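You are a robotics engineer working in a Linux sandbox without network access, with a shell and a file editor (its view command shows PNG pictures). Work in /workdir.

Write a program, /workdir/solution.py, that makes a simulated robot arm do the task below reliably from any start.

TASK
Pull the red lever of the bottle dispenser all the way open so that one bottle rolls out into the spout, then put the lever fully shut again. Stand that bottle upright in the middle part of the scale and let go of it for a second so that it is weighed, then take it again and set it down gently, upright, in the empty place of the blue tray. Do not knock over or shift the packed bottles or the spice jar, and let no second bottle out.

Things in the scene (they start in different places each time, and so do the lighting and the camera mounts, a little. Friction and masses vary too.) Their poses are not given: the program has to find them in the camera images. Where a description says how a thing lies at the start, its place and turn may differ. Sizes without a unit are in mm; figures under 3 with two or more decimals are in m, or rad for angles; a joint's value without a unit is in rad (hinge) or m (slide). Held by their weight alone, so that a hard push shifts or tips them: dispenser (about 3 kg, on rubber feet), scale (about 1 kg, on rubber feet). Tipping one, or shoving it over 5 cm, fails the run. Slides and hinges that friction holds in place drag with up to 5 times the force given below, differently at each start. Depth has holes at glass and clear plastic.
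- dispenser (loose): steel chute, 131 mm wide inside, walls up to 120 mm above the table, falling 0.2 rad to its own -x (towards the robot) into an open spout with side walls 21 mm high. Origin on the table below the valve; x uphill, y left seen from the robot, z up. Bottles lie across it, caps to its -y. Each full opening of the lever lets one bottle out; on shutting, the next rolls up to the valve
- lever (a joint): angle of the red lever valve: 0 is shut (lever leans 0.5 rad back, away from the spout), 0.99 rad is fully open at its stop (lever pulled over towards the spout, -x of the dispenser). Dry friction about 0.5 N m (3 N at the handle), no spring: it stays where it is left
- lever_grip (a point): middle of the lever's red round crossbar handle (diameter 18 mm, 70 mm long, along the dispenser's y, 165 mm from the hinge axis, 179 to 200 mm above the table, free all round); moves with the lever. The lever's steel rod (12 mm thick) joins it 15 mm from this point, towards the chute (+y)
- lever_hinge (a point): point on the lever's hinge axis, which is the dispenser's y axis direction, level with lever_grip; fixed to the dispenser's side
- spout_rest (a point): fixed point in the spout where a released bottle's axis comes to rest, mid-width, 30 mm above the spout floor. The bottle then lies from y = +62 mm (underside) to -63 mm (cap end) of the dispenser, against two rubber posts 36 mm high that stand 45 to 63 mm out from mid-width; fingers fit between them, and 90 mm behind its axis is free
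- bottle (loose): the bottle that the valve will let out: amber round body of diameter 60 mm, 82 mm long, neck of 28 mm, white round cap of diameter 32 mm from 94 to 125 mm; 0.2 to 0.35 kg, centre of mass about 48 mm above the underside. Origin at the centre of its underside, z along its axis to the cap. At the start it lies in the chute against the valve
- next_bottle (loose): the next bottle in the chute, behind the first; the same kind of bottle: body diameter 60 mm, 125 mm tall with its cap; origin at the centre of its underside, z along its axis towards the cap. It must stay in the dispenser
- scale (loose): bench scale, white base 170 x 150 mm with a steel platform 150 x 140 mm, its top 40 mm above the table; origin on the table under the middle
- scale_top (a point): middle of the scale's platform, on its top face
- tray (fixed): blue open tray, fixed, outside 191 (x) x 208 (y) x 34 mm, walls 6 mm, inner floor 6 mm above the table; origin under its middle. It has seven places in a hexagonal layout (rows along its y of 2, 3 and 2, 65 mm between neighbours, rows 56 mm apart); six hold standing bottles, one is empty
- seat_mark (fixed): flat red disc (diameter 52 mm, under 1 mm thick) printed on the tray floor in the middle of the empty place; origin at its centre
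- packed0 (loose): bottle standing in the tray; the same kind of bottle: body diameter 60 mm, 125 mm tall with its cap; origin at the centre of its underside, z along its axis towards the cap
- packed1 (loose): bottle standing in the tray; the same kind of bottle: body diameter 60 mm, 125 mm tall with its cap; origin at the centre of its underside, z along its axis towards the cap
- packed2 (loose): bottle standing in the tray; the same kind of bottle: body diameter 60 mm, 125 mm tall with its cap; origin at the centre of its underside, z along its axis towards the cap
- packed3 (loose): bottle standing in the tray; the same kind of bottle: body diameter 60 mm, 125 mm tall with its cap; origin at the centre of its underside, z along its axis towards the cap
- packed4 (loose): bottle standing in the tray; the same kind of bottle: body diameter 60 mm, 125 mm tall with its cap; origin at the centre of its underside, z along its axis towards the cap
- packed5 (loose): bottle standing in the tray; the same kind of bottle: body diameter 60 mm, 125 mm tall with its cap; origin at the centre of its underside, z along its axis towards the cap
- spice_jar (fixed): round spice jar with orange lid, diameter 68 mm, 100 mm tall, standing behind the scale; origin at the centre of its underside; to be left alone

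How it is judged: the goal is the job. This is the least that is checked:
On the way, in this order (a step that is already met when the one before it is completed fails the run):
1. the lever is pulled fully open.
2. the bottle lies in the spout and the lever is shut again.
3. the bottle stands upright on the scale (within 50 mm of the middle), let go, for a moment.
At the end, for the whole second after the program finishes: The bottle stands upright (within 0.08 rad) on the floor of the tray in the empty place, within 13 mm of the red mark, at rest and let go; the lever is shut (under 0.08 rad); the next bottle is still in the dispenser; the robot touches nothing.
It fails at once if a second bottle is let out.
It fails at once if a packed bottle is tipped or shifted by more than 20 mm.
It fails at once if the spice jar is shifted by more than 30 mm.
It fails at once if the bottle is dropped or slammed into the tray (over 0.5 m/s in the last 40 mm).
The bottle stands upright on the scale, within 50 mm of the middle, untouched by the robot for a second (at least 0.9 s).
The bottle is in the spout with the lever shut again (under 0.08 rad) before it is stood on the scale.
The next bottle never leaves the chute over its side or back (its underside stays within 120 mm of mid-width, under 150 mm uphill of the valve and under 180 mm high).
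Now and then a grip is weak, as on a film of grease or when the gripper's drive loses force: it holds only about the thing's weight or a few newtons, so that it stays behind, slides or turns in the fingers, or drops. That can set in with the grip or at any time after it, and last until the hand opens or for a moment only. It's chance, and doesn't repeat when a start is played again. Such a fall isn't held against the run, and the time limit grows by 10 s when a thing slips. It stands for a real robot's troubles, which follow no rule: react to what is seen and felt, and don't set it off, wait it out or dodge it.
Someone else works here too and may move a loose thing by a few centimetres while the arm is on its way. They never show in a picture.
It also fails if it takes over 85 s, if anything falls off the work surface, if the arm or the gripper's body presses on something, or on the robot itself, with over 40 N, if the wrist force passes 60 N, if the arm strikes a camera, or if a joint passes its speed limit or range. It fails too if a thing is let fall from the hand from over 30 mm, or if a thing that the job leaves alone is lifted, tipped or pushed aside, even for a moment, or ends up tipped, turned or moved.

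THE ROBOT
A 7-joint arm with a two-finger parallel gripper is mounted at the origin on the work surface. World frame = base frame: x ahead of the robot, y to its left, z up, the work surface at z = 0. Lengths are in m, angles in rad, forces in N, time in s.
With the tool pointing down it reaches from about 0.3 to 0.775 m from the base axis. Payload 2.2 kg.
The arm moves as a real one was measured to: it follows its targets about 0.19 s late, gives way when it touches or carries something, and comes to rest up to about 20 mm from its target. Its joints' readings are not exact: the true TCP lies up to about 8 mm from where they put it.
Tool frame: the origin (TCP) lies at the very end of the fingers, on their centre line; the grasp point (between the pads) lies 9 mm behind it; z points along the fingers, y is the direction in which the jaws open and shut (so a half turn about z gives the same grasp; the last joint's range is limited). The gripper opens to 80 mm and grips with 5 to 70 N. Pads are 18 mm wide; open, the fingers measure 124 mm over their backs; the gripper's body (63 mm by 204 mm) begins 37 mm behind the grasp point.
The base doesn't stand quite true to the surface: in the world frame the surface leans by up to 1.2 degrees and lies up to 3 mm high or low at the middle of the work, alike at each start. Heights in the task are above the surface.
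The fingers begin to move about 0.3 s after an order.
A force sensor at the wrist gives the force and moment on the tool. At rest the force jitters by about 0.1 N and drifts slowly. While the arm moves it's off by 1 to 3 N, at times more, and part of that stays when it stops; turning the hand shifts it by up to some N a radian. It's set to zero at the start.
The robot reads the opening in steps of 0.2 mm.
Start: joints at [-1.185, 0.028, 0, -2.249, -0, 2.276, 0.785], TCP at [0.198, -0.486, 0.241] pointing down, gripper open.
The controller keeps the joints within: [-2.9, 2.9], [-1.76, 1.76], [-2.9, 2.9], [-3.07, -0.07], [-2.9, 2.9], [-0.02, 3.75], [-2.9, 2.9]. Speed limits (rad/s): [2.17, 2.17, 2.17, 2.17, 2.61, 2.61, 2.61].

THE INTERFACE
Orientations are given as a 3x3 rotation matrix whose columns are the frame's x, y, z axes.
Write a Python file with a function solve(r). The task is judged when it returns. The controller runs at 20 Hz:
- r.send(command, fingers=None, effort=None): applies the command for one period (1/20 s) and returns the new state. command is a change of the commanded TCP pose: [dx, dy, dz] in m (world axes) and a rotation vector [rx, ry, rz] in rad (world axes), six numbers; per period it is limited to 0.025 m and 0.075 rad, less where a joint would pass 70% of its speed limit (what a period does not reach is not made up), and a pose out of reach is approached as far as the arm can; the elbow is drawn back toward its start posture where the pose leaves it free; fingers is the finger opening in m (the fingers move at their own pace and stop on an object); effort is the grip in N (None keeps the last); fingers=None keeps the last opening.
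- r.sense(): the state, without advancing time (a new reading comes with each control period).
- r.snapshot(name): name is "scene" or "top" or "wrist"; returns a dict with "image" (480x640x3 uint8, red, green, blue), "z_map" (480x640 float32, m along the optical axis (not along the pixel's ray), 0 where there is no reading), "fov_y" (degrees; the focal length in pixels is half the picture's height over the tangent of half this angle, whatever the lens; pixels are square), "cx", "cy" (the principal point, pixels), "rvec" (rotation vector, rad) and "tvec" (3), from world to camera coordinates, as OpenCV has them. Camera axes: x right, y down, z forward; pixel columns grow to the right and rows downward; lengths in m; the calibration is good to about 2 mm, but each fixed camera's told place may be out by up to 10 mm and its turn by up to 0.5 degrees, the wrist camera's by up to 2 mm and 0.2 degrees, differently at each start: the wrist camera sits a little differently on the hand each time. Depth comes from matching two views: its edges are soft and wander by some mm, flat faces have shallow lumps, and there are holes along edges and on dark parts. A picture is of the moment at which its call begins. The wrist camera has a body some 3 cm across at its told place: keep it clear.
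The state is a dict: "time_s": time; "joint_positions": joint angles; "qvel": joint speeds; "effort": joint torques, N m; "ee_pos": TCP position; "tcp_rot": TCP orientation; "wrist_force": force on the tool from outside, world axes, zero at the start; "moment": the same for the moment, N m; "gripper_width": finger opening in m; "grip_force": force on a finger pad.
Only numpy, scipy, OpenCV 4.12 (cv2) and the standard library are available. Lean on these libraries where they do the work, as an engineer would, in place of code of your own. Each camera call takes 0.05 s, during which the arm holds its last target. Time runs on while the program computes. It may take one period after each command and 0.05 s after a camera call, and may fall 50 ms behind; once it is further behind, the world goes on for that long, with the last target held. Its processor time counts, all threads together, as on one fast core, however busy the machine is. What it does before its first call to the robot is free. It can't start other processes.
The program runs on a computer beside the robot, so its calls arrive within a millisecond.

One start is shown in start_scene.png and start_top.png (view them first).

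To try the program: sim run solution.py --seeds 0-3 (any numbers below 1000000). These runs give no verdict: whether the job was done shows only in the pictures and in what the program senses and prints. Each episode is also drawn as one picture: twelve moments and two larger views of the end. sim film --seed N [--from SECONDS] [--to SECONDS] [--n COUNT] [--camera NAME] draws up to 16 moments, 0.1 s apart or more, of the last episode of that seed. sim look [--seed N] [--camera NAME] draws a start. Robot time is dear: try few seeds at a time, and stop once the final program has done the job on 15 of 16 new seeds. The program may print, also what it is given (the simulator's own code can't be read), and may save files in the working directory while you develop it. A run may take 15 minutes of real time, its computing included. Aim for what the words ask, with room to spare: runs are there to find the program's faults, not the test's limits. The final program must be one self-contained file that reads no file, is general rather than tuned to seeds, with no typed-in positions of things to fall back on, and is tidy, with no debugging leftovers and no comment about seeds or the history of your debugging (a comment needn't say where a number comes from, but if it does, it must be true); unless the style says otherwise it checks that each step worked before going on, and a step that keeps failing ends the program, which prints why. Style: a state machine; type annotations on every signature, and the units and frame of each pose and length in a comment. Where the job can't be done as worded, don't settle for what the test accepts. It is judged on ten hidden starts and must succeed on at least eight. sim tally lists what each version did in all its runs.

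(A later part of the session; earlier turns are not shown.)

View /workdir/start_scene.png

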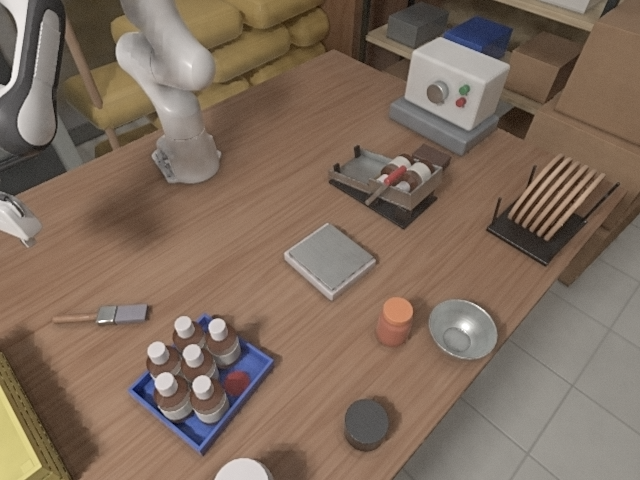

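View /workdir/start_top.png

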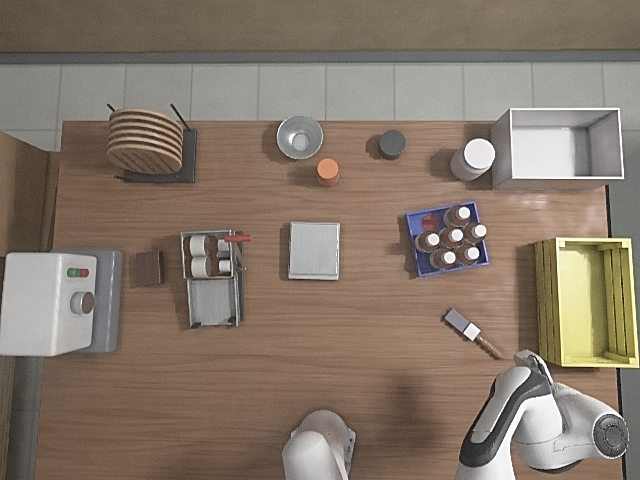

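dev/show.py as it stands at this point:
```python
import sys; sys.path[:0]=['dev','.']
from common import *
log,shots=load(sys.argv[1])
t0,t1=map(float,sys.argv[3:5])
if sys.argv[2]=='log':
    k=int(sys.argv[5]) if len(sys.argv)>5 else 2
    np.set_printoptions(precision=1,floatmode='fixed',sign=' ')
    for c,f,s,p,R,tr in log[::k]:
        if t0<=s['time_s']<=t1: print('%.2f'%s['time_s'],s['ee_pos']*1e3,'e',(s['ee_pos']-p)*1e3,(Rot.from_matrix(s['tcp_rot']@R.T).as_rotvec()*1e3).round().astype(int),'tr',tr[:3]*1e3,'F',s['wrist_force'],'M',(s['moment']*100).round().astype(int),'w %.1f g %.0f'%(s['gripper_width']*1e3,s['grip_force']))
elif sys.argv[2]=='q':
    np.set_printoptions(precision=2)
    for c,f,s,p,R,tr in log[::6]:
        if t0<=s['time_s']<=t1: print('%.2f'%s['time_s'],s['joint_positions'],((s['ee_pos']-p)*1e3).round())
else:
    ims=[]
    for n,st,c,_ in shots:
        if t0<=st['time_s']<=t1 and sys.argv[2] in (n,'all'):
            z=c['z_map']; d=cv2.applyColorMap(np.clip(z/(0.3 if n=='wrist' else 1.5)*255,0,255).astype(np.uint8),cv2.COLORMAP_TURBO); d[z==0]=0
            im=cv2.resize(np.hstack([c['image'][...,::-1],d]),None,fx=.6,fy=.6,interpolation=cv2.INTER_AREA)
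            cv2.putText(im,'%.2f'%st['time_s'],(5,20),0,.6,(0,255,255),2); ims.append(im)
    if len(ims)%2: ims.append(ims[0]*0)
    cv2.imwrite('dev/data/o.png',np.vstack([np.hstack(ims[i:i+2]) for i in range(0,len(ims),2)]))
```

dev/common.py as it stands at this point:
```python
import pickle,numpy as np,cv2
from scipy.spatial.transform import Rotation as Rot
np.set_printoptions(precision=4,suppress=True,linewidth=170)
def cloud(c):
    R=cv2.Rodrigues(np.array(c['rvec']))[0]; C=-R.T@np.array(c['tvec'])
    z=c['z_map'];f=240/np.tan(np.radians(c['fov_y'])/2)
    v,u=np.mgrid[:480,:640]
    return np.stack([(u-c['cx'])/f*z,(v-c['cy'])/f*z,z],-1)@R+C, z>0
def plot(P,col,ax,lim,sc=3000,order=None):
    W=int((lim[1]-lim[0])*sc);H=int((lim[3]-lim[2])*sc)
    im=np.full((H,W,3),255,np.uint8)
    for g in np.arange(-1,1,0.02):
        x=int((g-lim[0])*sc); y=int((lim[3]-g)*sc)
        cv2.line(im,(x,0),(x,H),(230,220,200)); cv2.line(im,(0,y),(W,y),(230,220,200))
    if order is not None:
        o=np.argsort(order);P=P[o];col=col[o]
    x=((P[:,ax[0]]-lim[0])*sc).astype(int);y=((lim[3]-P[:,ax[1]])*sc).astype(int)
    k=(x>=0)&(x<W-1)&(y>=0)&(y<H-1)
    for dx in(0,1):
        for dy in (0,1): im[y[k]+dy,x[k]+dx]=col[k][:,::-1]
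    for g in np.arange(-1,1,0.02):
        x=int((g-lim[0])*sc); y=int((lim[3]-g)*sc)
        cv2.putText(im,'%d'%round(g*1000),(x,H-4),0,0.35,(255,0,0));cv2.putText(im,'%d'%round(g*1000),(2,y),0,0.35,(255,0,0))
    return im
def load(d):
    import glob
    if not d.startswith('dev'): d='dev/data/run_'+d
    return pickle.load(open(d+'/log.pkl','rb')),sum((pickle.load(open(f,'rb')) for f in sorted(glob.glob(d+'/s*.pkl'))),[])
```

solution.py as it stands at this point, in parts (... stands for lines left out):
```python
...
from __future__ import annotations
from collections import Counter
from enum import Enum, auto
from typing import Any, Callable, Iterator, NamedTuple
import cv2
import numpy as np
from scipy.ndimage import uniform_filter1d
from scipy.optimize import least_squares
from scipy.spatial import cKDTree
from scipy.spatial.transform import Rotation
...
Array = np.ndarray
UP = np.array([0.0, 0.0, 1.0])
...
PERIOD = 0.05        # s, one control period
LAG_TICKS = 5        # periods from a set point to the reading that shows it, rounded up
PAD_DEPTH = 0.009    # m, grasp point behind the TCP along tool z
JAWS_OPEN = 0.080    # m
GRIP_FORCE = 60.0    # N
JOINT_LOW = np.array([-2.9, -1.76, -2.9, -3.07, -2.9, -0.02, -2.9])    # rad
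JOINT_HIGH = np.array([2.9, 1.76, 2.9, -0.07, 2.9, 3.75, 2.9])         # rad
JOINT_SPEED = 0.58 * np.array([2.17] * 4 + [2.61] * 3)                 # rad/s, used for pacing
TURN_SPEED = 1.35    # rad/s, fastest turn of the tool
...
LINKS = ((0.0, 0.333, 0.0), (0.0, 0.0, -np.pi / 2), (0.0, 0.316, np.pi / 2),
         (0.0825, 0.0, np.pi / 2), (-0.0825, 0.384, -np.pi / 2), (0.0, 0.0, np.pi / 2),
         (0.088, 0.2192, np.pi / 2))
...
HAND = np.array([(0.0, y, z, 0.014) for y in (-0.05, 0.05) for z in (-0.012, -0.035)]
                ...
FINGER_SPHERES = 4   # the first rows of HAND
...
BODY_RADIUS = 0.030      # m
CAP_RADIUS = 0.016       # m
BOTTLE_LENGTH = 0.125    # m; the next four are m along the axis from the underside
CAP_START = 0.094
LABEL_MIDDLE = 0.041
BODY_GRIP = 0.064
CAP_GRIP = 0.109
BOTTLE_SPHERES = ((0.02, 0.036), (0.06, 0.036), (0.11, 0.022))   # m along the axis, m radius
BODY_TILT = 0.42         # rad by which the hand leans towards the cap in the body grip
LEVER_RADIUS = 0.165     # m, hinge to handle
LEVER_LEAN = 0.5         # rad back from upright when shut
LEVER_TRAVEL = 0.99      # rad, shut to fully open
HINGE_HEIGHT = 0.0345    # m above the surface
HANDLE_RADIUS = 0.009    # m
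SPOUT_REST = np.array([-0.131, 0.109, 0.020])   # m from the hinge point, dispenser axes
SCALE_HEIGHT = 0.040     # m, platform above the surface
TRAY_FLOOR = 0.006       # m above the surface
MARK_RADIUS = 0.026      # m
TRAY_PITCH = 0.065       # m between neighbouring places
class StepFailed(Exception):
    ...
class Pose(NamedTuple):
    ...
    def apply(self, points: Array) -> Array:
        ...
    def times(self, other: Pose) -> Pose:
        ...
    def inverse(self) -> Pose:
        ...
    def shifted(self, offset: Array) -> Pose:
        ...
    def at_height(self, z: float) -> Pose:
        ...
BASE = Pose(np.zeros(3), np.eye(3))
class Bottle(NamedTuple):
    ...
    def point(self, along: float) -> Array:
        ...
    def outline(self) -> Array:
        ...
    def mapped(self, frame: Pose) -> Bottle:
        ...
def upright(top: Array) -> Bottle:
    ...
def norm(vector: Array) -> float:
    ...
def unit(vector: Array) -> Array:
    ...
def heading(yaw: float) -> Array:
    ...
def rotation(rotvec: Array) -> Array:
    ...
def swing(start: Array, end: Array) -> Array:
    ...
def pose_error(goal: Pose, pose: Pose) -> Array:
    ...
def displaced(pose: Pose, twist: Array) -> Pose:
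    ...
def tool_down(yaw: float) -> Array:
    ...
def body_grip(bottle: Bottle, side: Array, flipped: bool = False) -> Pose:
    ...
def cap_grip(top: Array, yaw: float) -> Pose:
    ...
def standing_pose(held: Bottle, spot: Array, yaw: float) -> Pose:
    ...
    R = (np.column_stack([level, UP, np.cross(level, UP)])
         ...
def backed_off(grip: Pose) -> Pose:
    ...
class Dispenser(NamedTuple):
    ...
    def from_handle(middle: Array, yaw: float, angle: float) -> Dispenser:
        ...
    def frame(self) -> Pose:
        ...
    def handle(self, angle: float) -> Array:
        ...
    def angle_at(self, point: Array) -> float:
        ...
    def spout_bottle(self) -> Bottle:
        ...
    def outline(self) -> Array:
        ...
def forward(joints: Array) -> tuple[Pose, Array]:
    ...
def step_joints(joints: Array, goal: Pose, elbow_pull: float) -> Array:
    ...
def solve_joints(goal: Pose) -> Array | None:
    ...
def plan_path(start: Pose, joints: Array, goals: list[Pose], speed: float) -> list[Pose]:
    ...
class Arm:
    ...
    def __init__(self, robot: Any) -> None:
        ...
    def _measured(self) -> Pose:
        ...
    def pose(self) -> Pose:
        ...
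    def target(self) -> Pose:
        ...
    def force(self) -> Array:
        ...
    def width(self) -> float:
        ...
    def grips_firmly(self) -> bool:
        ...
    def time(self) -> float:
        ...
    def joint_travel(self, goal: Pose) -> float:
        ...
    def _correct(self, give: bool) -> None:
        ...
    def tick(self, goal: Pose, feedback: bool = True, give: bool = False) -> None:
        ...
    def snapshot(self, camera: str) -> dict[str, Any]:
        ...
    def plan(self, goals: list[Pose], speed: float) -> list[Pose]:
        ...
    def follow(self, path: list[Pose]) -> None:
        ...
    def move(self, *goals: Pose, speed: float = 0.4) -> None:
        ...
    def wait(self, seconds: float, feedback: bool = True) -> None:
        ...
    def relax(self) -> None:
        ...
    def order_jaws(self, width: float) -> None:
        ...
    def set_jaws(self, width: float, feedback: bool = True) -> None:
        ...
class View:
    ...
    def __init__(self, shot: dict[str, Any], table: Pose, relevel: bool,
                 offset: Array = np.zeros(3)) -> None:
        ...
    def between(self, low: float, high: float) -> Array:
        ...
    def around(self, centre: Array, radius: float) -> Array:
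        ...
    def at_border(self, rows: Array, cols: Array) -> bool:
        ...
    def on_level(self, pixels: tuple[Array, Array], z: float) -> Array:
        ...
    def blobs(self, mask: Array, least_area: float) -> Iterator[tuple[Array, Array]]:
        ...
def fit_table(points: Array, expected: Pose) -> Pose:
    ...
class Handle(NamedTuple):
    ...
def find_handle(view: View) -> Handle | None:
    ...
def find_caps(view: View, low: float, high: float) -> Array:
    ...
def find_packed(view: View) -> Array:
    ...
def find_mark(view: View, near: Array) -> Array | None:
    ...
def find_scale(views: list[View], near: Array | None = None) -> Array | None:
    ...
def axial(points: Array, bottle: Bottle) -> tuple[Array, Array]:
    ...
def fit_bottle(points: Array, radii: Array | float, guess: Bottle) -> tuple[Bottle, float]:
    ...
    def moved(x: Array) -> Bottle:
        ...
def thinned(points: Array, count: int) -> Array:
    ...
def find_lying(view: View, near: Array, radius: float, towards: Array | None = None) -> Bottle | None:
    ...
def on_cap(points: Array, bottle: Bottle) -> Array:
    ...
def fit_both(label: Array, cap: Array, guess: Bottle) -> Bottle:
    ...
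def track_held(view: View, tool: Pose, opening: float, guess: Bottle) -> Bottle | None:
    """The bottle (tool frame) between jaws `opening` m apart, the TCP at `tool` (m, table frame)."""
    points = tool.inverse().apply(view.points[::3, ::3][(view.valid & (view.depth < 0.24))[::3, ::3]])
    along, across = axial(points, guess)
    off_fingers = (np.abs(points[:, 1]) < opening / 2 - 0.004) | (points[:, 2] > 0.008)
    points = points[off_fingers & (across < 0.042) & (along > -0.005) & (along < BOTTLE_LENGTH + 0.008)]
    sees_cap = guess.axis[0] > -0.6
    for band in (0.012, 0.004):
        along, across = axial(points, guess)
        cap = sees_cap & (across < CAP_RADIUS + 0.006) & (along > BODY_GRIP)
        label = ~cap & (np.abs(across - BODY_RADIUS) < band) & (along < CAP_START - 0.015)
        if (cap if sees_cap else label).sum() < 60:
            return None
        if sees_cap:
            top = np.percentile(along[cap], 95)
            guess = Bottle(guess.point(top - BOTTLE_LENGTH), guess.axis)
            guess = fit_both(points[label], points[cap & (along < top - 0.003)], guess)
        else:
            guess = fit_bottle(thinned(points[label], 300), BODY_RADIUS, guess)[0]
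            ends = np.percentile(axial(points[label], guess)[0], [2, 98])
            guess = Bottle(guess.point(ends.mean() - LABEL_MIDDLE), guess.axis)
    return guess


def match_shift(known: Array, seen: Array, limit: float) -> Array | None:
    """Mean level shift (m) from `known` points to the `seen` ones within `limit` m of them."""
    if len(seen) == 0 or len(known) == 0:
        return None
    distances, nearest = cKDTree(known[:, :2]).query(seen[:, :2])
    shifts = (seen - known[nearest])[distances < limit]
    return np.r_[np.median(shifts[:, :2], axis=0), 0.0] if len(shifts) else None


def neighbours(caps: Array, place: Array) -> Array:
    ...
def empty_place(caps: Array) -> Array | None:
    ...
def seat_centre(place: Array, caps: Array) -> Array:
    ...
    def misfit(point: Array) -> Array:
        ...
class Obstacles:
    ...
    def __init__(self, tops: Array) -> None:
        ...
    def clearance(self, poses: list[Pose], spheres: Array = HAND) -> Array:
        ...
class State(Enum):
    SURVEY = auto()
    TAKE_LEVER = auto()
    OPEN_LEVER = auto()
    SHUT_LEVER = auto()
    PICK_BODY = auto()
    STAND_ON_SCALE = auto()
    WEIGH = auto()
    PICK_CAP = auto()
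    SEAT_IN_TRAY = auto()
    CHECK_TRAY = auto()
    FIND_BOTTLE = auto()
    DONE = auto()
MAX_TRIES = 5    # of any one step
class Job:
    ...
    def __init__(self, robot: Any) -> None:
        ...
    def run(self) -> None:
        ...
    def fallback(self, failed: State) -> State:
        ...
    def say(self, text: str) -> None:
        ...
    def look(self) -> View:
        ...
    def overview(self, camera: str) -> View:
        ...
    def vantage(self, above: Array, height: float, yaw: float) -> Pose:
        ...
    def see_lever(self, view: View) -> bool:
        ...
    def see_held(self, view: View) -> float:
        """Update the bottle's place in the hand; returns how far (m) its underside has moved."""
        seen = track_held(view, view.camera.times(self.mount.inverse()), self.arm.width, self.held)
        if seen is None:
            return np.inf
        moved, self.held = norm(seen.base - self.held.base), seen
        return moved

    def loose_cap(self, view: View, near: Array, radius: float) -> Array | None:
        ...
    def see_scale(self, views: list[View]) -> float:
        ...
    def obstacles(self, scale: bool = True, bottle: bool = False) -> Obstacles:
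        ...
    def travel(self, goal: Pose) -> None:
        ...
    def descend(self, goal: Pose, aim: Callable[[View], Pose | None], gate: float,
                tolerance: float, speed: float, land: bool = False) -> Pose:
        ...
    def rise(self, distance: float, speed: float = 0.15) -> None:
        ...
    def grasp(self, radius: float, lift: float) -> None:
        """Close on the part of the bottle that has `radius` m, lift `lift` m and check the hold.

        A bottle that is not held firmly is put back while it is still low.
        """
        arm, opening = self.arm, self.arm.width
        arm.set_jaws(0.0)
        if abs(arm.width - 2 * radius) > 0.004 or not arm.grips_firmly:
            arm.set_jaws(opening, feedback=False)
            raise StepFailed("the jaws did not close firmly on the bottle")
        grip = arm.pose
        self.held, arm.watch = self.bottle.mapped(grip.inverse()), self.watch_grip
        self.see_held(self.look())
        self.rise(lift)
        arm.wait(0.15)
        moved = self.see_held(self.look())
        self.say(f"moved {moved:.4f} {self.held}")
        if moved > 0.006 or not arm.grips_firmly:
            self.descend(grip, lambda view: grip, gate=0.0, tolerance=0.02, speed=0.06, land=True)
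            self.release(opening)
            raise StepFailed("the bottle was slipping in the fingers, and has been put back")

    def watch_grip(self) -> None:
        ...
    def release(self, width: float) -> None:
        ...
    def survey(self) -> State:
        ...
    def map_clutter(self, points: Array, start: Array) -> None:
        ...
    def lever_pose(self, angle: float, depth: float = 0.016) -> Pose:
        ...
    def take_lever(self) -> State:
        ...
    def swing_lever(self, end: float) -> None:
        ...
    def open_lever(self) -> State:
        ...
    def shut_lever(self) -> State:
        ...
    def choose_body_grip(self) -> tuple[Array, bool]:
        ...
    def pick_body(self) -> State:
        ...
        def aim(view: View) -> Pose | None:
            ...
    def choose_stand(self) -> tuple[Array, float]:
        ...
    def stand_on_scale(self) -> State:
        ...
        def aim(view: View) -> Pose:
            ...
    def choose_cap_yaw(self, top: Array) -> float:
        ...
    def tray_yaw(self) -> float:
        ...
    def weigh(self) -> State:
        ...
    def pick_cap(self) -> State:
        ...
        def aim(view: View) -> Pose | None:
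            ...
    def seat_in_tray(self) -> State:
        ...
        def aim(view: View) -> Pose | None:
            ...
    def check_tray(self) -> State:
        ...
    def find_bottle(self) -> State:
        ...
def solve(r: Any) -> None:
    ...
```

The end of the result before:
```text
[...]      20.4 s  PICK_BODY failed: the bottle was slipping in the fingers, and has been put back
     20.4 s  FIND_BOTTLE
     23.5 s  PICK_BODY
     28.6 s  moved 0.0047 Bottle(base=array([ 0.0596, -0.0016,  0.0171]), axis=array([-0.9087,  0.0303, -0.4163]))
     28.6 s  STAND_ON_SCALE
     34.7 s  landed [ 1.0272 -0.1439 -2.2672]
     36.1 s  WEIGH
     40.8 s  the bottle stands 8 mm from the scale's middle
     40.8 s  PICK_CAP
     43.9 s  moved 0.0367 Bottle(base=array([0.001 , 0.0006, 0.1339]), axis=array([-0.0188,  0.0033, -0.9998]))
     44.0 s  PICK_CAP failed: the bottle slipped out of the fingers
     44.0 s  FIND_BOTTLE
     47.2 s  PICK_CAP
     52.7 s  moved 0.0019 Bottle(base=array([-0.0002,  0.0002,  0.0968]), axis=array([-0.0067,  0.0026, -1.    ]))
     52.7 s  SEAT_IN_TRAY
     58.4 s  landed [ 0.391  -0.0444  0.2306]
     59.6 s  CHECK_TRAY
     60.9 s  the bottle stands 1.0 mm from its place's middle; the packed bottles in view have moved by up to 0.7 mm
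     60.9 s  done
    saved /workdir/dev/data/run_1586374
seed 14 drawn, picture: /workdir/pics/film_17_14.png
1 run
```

```bash
cd /workdir; python3 dev/show.py 1576771 wrist 18.4 20.3
```

View /workdir/dev/data/o.png

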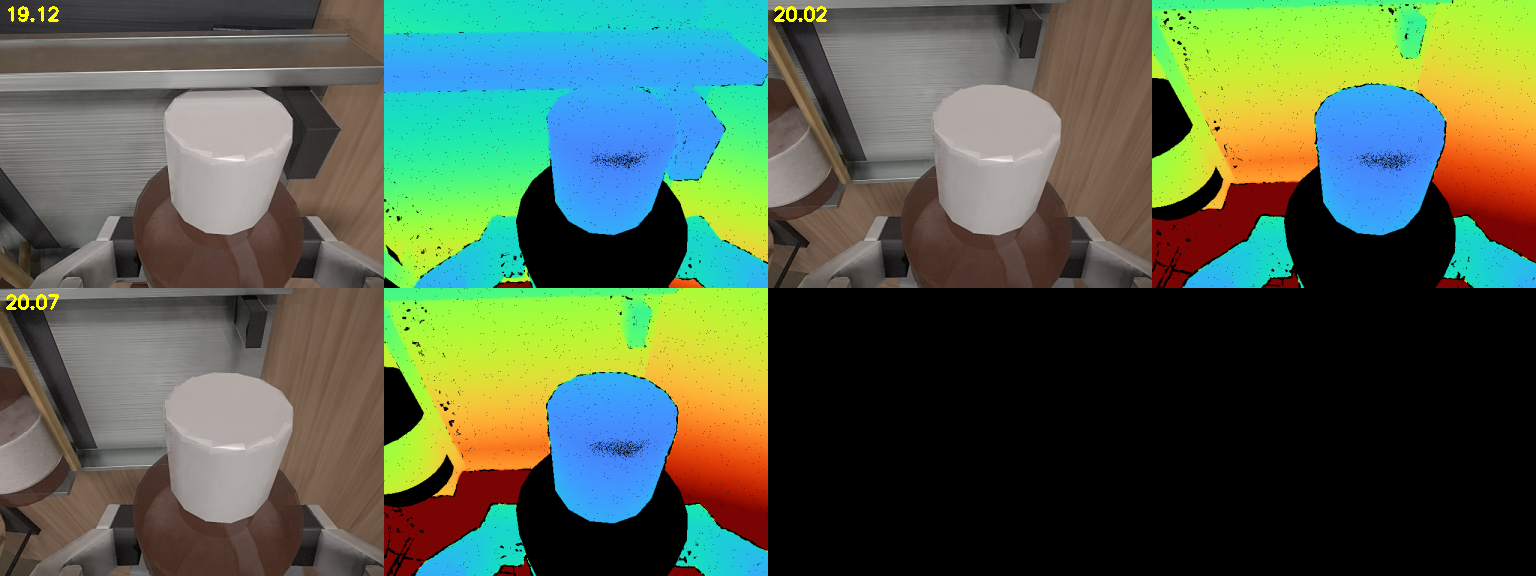

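```bash
cd /workdir; python3 - <<'EOF'
exec(open('/workdir/dev/ed.py').read())
swap("    sees_cap = guess.axis[0]","def match_shift(",'''    # The body grip shows the label, the flipped body grip the cap, the cap grip both.
    shows_cap, shows_label = guess.axis[0] > -0.5, guess.axis[0] < 0.5
    for band in (0.012, 0.004):
        along, across = axial(points, guess)
        cap = shows_cap & (across < CAP_RADIUS + 0.006) & (along > BODY_GRIP)
        label = shows_label & ~cap & (np.abs(across - BODY_RADIUS) < band) & (along < CAP_START - 0.015)
        if (cap if shows_cap else label).sum() < 60:
            return None
        if shows_cap:
            top = np.percentile(along[cap], 95)
            guess = Bottle(guess.point(top - BOTTLE_LENGTH), guess.axis)
            fit = fit_both(points[label], points[cap & (along < top - 0.003)], guess)
        else:
            fit = fit_bottle(thinned(points[label], 300), BODY_RADIUS, guess)[0]
            ends = np.percentile(axial(points[label], fit)[0], [2, 98])
            fit = Bottle(fit.point(ends.mean() - LABEL_MIDDLE), fit.axis)
        if label.sum() >= 60:
            along, pivot, axis = LABEL_MIDDLE, fit.point(LABEL_MIDDLE), fit.axis
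        else:    # the cap alone is too short to give the direction
            along, pivot = BODY_GRIP, guess.point(BODY_GRIP)
            axis = fit.point(CAP_GRIP) - pivot
        axis = unit(axis * [1.0, 0.0, 1.0])    # flat pads keep the axis square to the jaws
        guess = Bottle(pivot - along * axis, axis)
    return guess


''')
rep('''returns how far (m) its underside has moved."""''','''returns how far (m) its underside slid along the pads."""''')
rep("norm(seen.base - self.held.base), seen","norm((seen.base - self.held.base)[::2]), seen")
rep("        self.see_held(self.look())\n        self.rise(lift)","        self.rise(lift)")
rep("moved > 0.006 or","moved > 0.008 or")
save()
EOF
cat > dev/t5.py <<'EOF'
import sys,time; sys.path[:0]=['dev','.']
from common import *; import solution as s
def nominal(kind):
    b=s.Bottle(np.zeros(3),s.UP)
    g=s.cap_grip(b.point(.125),0) if kind=='cap' else s.body_grip(b,np.array([1.,0,0]),kind=='flip')
    return b.mapped(g.inverse())
for run,kind,ts in (('1576771','flip',(20.05,32,44,56.1)),('1586374','body',(17.4,28.5,32.5,33.5)),('1586374','cap',(43.85,52.6,55,55.5)),('1554389','body',(26.6,29.5)),('1554389','cap',(37.9,40))):
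    log,shots=load(run); W=[x for x in shots if x[0]=='wrist']; print(kind,nominal(kind))
    for t in ts:
        n,st,c,T=min(W,key=lambda x:abs(x[1]['time_s']-t)); T=s.Pose(*T); tool=T.inverse().times(s.Pose(st['ee_pos'],st['tcp_rot']))
        print('  %.2f'%st['time_s'],s.track_held(s.View(c,T,False),tool,st['gripper_width'],nominal(kind)))
EOF
python3 dev/t5.py
```

```text
flip Bottle(base=array([-0.0584,  0.    ,  0.0191]), axis=array([ 0.9131,  0.    , -0.4078]))
  20.07 Bottle(base=array([-0.0568,  0.    ,  0.0181]), axis=array([ 0.9147,  0.    , -0.4041]))
  31.98 Bottle(base=array([-0.0569,  0.    ,  0.0184]), axis=array([ 0.9129,  0.    , -0.4082]))
  44.06 Bottle(base=array([-0.0549,  0.    ,  0.0251]), axis=array([ 0.8632,  0.    , -0.5048]))
  56.12 Bottle(base=array([-0.0556,  0.    ,  0.023 ]), axis=array([ 0.8799,  0.    , -0.4751]))
body Bottle(base=array([0.0584, 0.    , 0.0191]), axis=array([-0.9131,  0.    , -0.4078]))
  17.43 Bottle(base=array([0.0433, 0.0003, 0.0386]), axis=array([-0.6928,  0.    , -0.7211]))
  28.53 Bottle(base=array([ 0.0598, -0.0003,  0.017 ]), axis=array([-0.9105,  0.    , -0.4135]))
  32.66 Bottle(base=array([ 0.0601, -0.0003,  0.0167]), axis=array([-0.9128,  0.    , -0.4083]))
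  33.56 Bottle(base=array([ 0.0598, -0.0002,  0.0169]), axis=array([-0.9098,  0.    , -0.415 ]))
cap Bottle(base=array([0. , 0. , 0.1]), axis=array([ 0.,  0., -1.]))
  43.86 Bottle(base=array([0.0009, 0.0008, 0.1305]), axis=array([-0.0191,  0.    , -0.9998]))
  52.64 Bottle(base=array([-0.0002,  0.0004,  0.0968]), axis=array([-0.0061,  0.    , -1.    ]))
  54.99 Bottle(base=array([-0.0001,  0.0001,  0.0969]), axis=array([-0.0078,  0.    , -1.    ]))
  55.59 Bottle(base=array([-0.0001,  0.0003,  0.0968]), axis=array([-0.0075,  0.    , -1.    ]))
body Bottle(base=array([0.0584, 0.    , 0.0191]), axis=array([-0.9131,  0.    , -0.4078]))
  26.56 Bottle(base=array([ 0.0475, -0.0001,  0.0298]), axis=array([-0.7999,  0.    , -0.6001]))
  29.41 Bottle(base=array([ 0.0479, -0.0002,  0.0297]), axis=array([-0.803, -0.   , -0.596]))
cap Bottle(base=array([0. , 0. , 0.1]), axis=array([ 0.,  0., -1.]))
  37.86 Bottle(base=array([-0.0008, -0.0003,  0.098 ]), axis=array([-0.0074,  0.    , -1.    ]))
  40.06 Bottle(base=array([-0.0007, -0.0002,  0.098 ]), axis=array([-0.0093, -0.    , -1.    ]))
```

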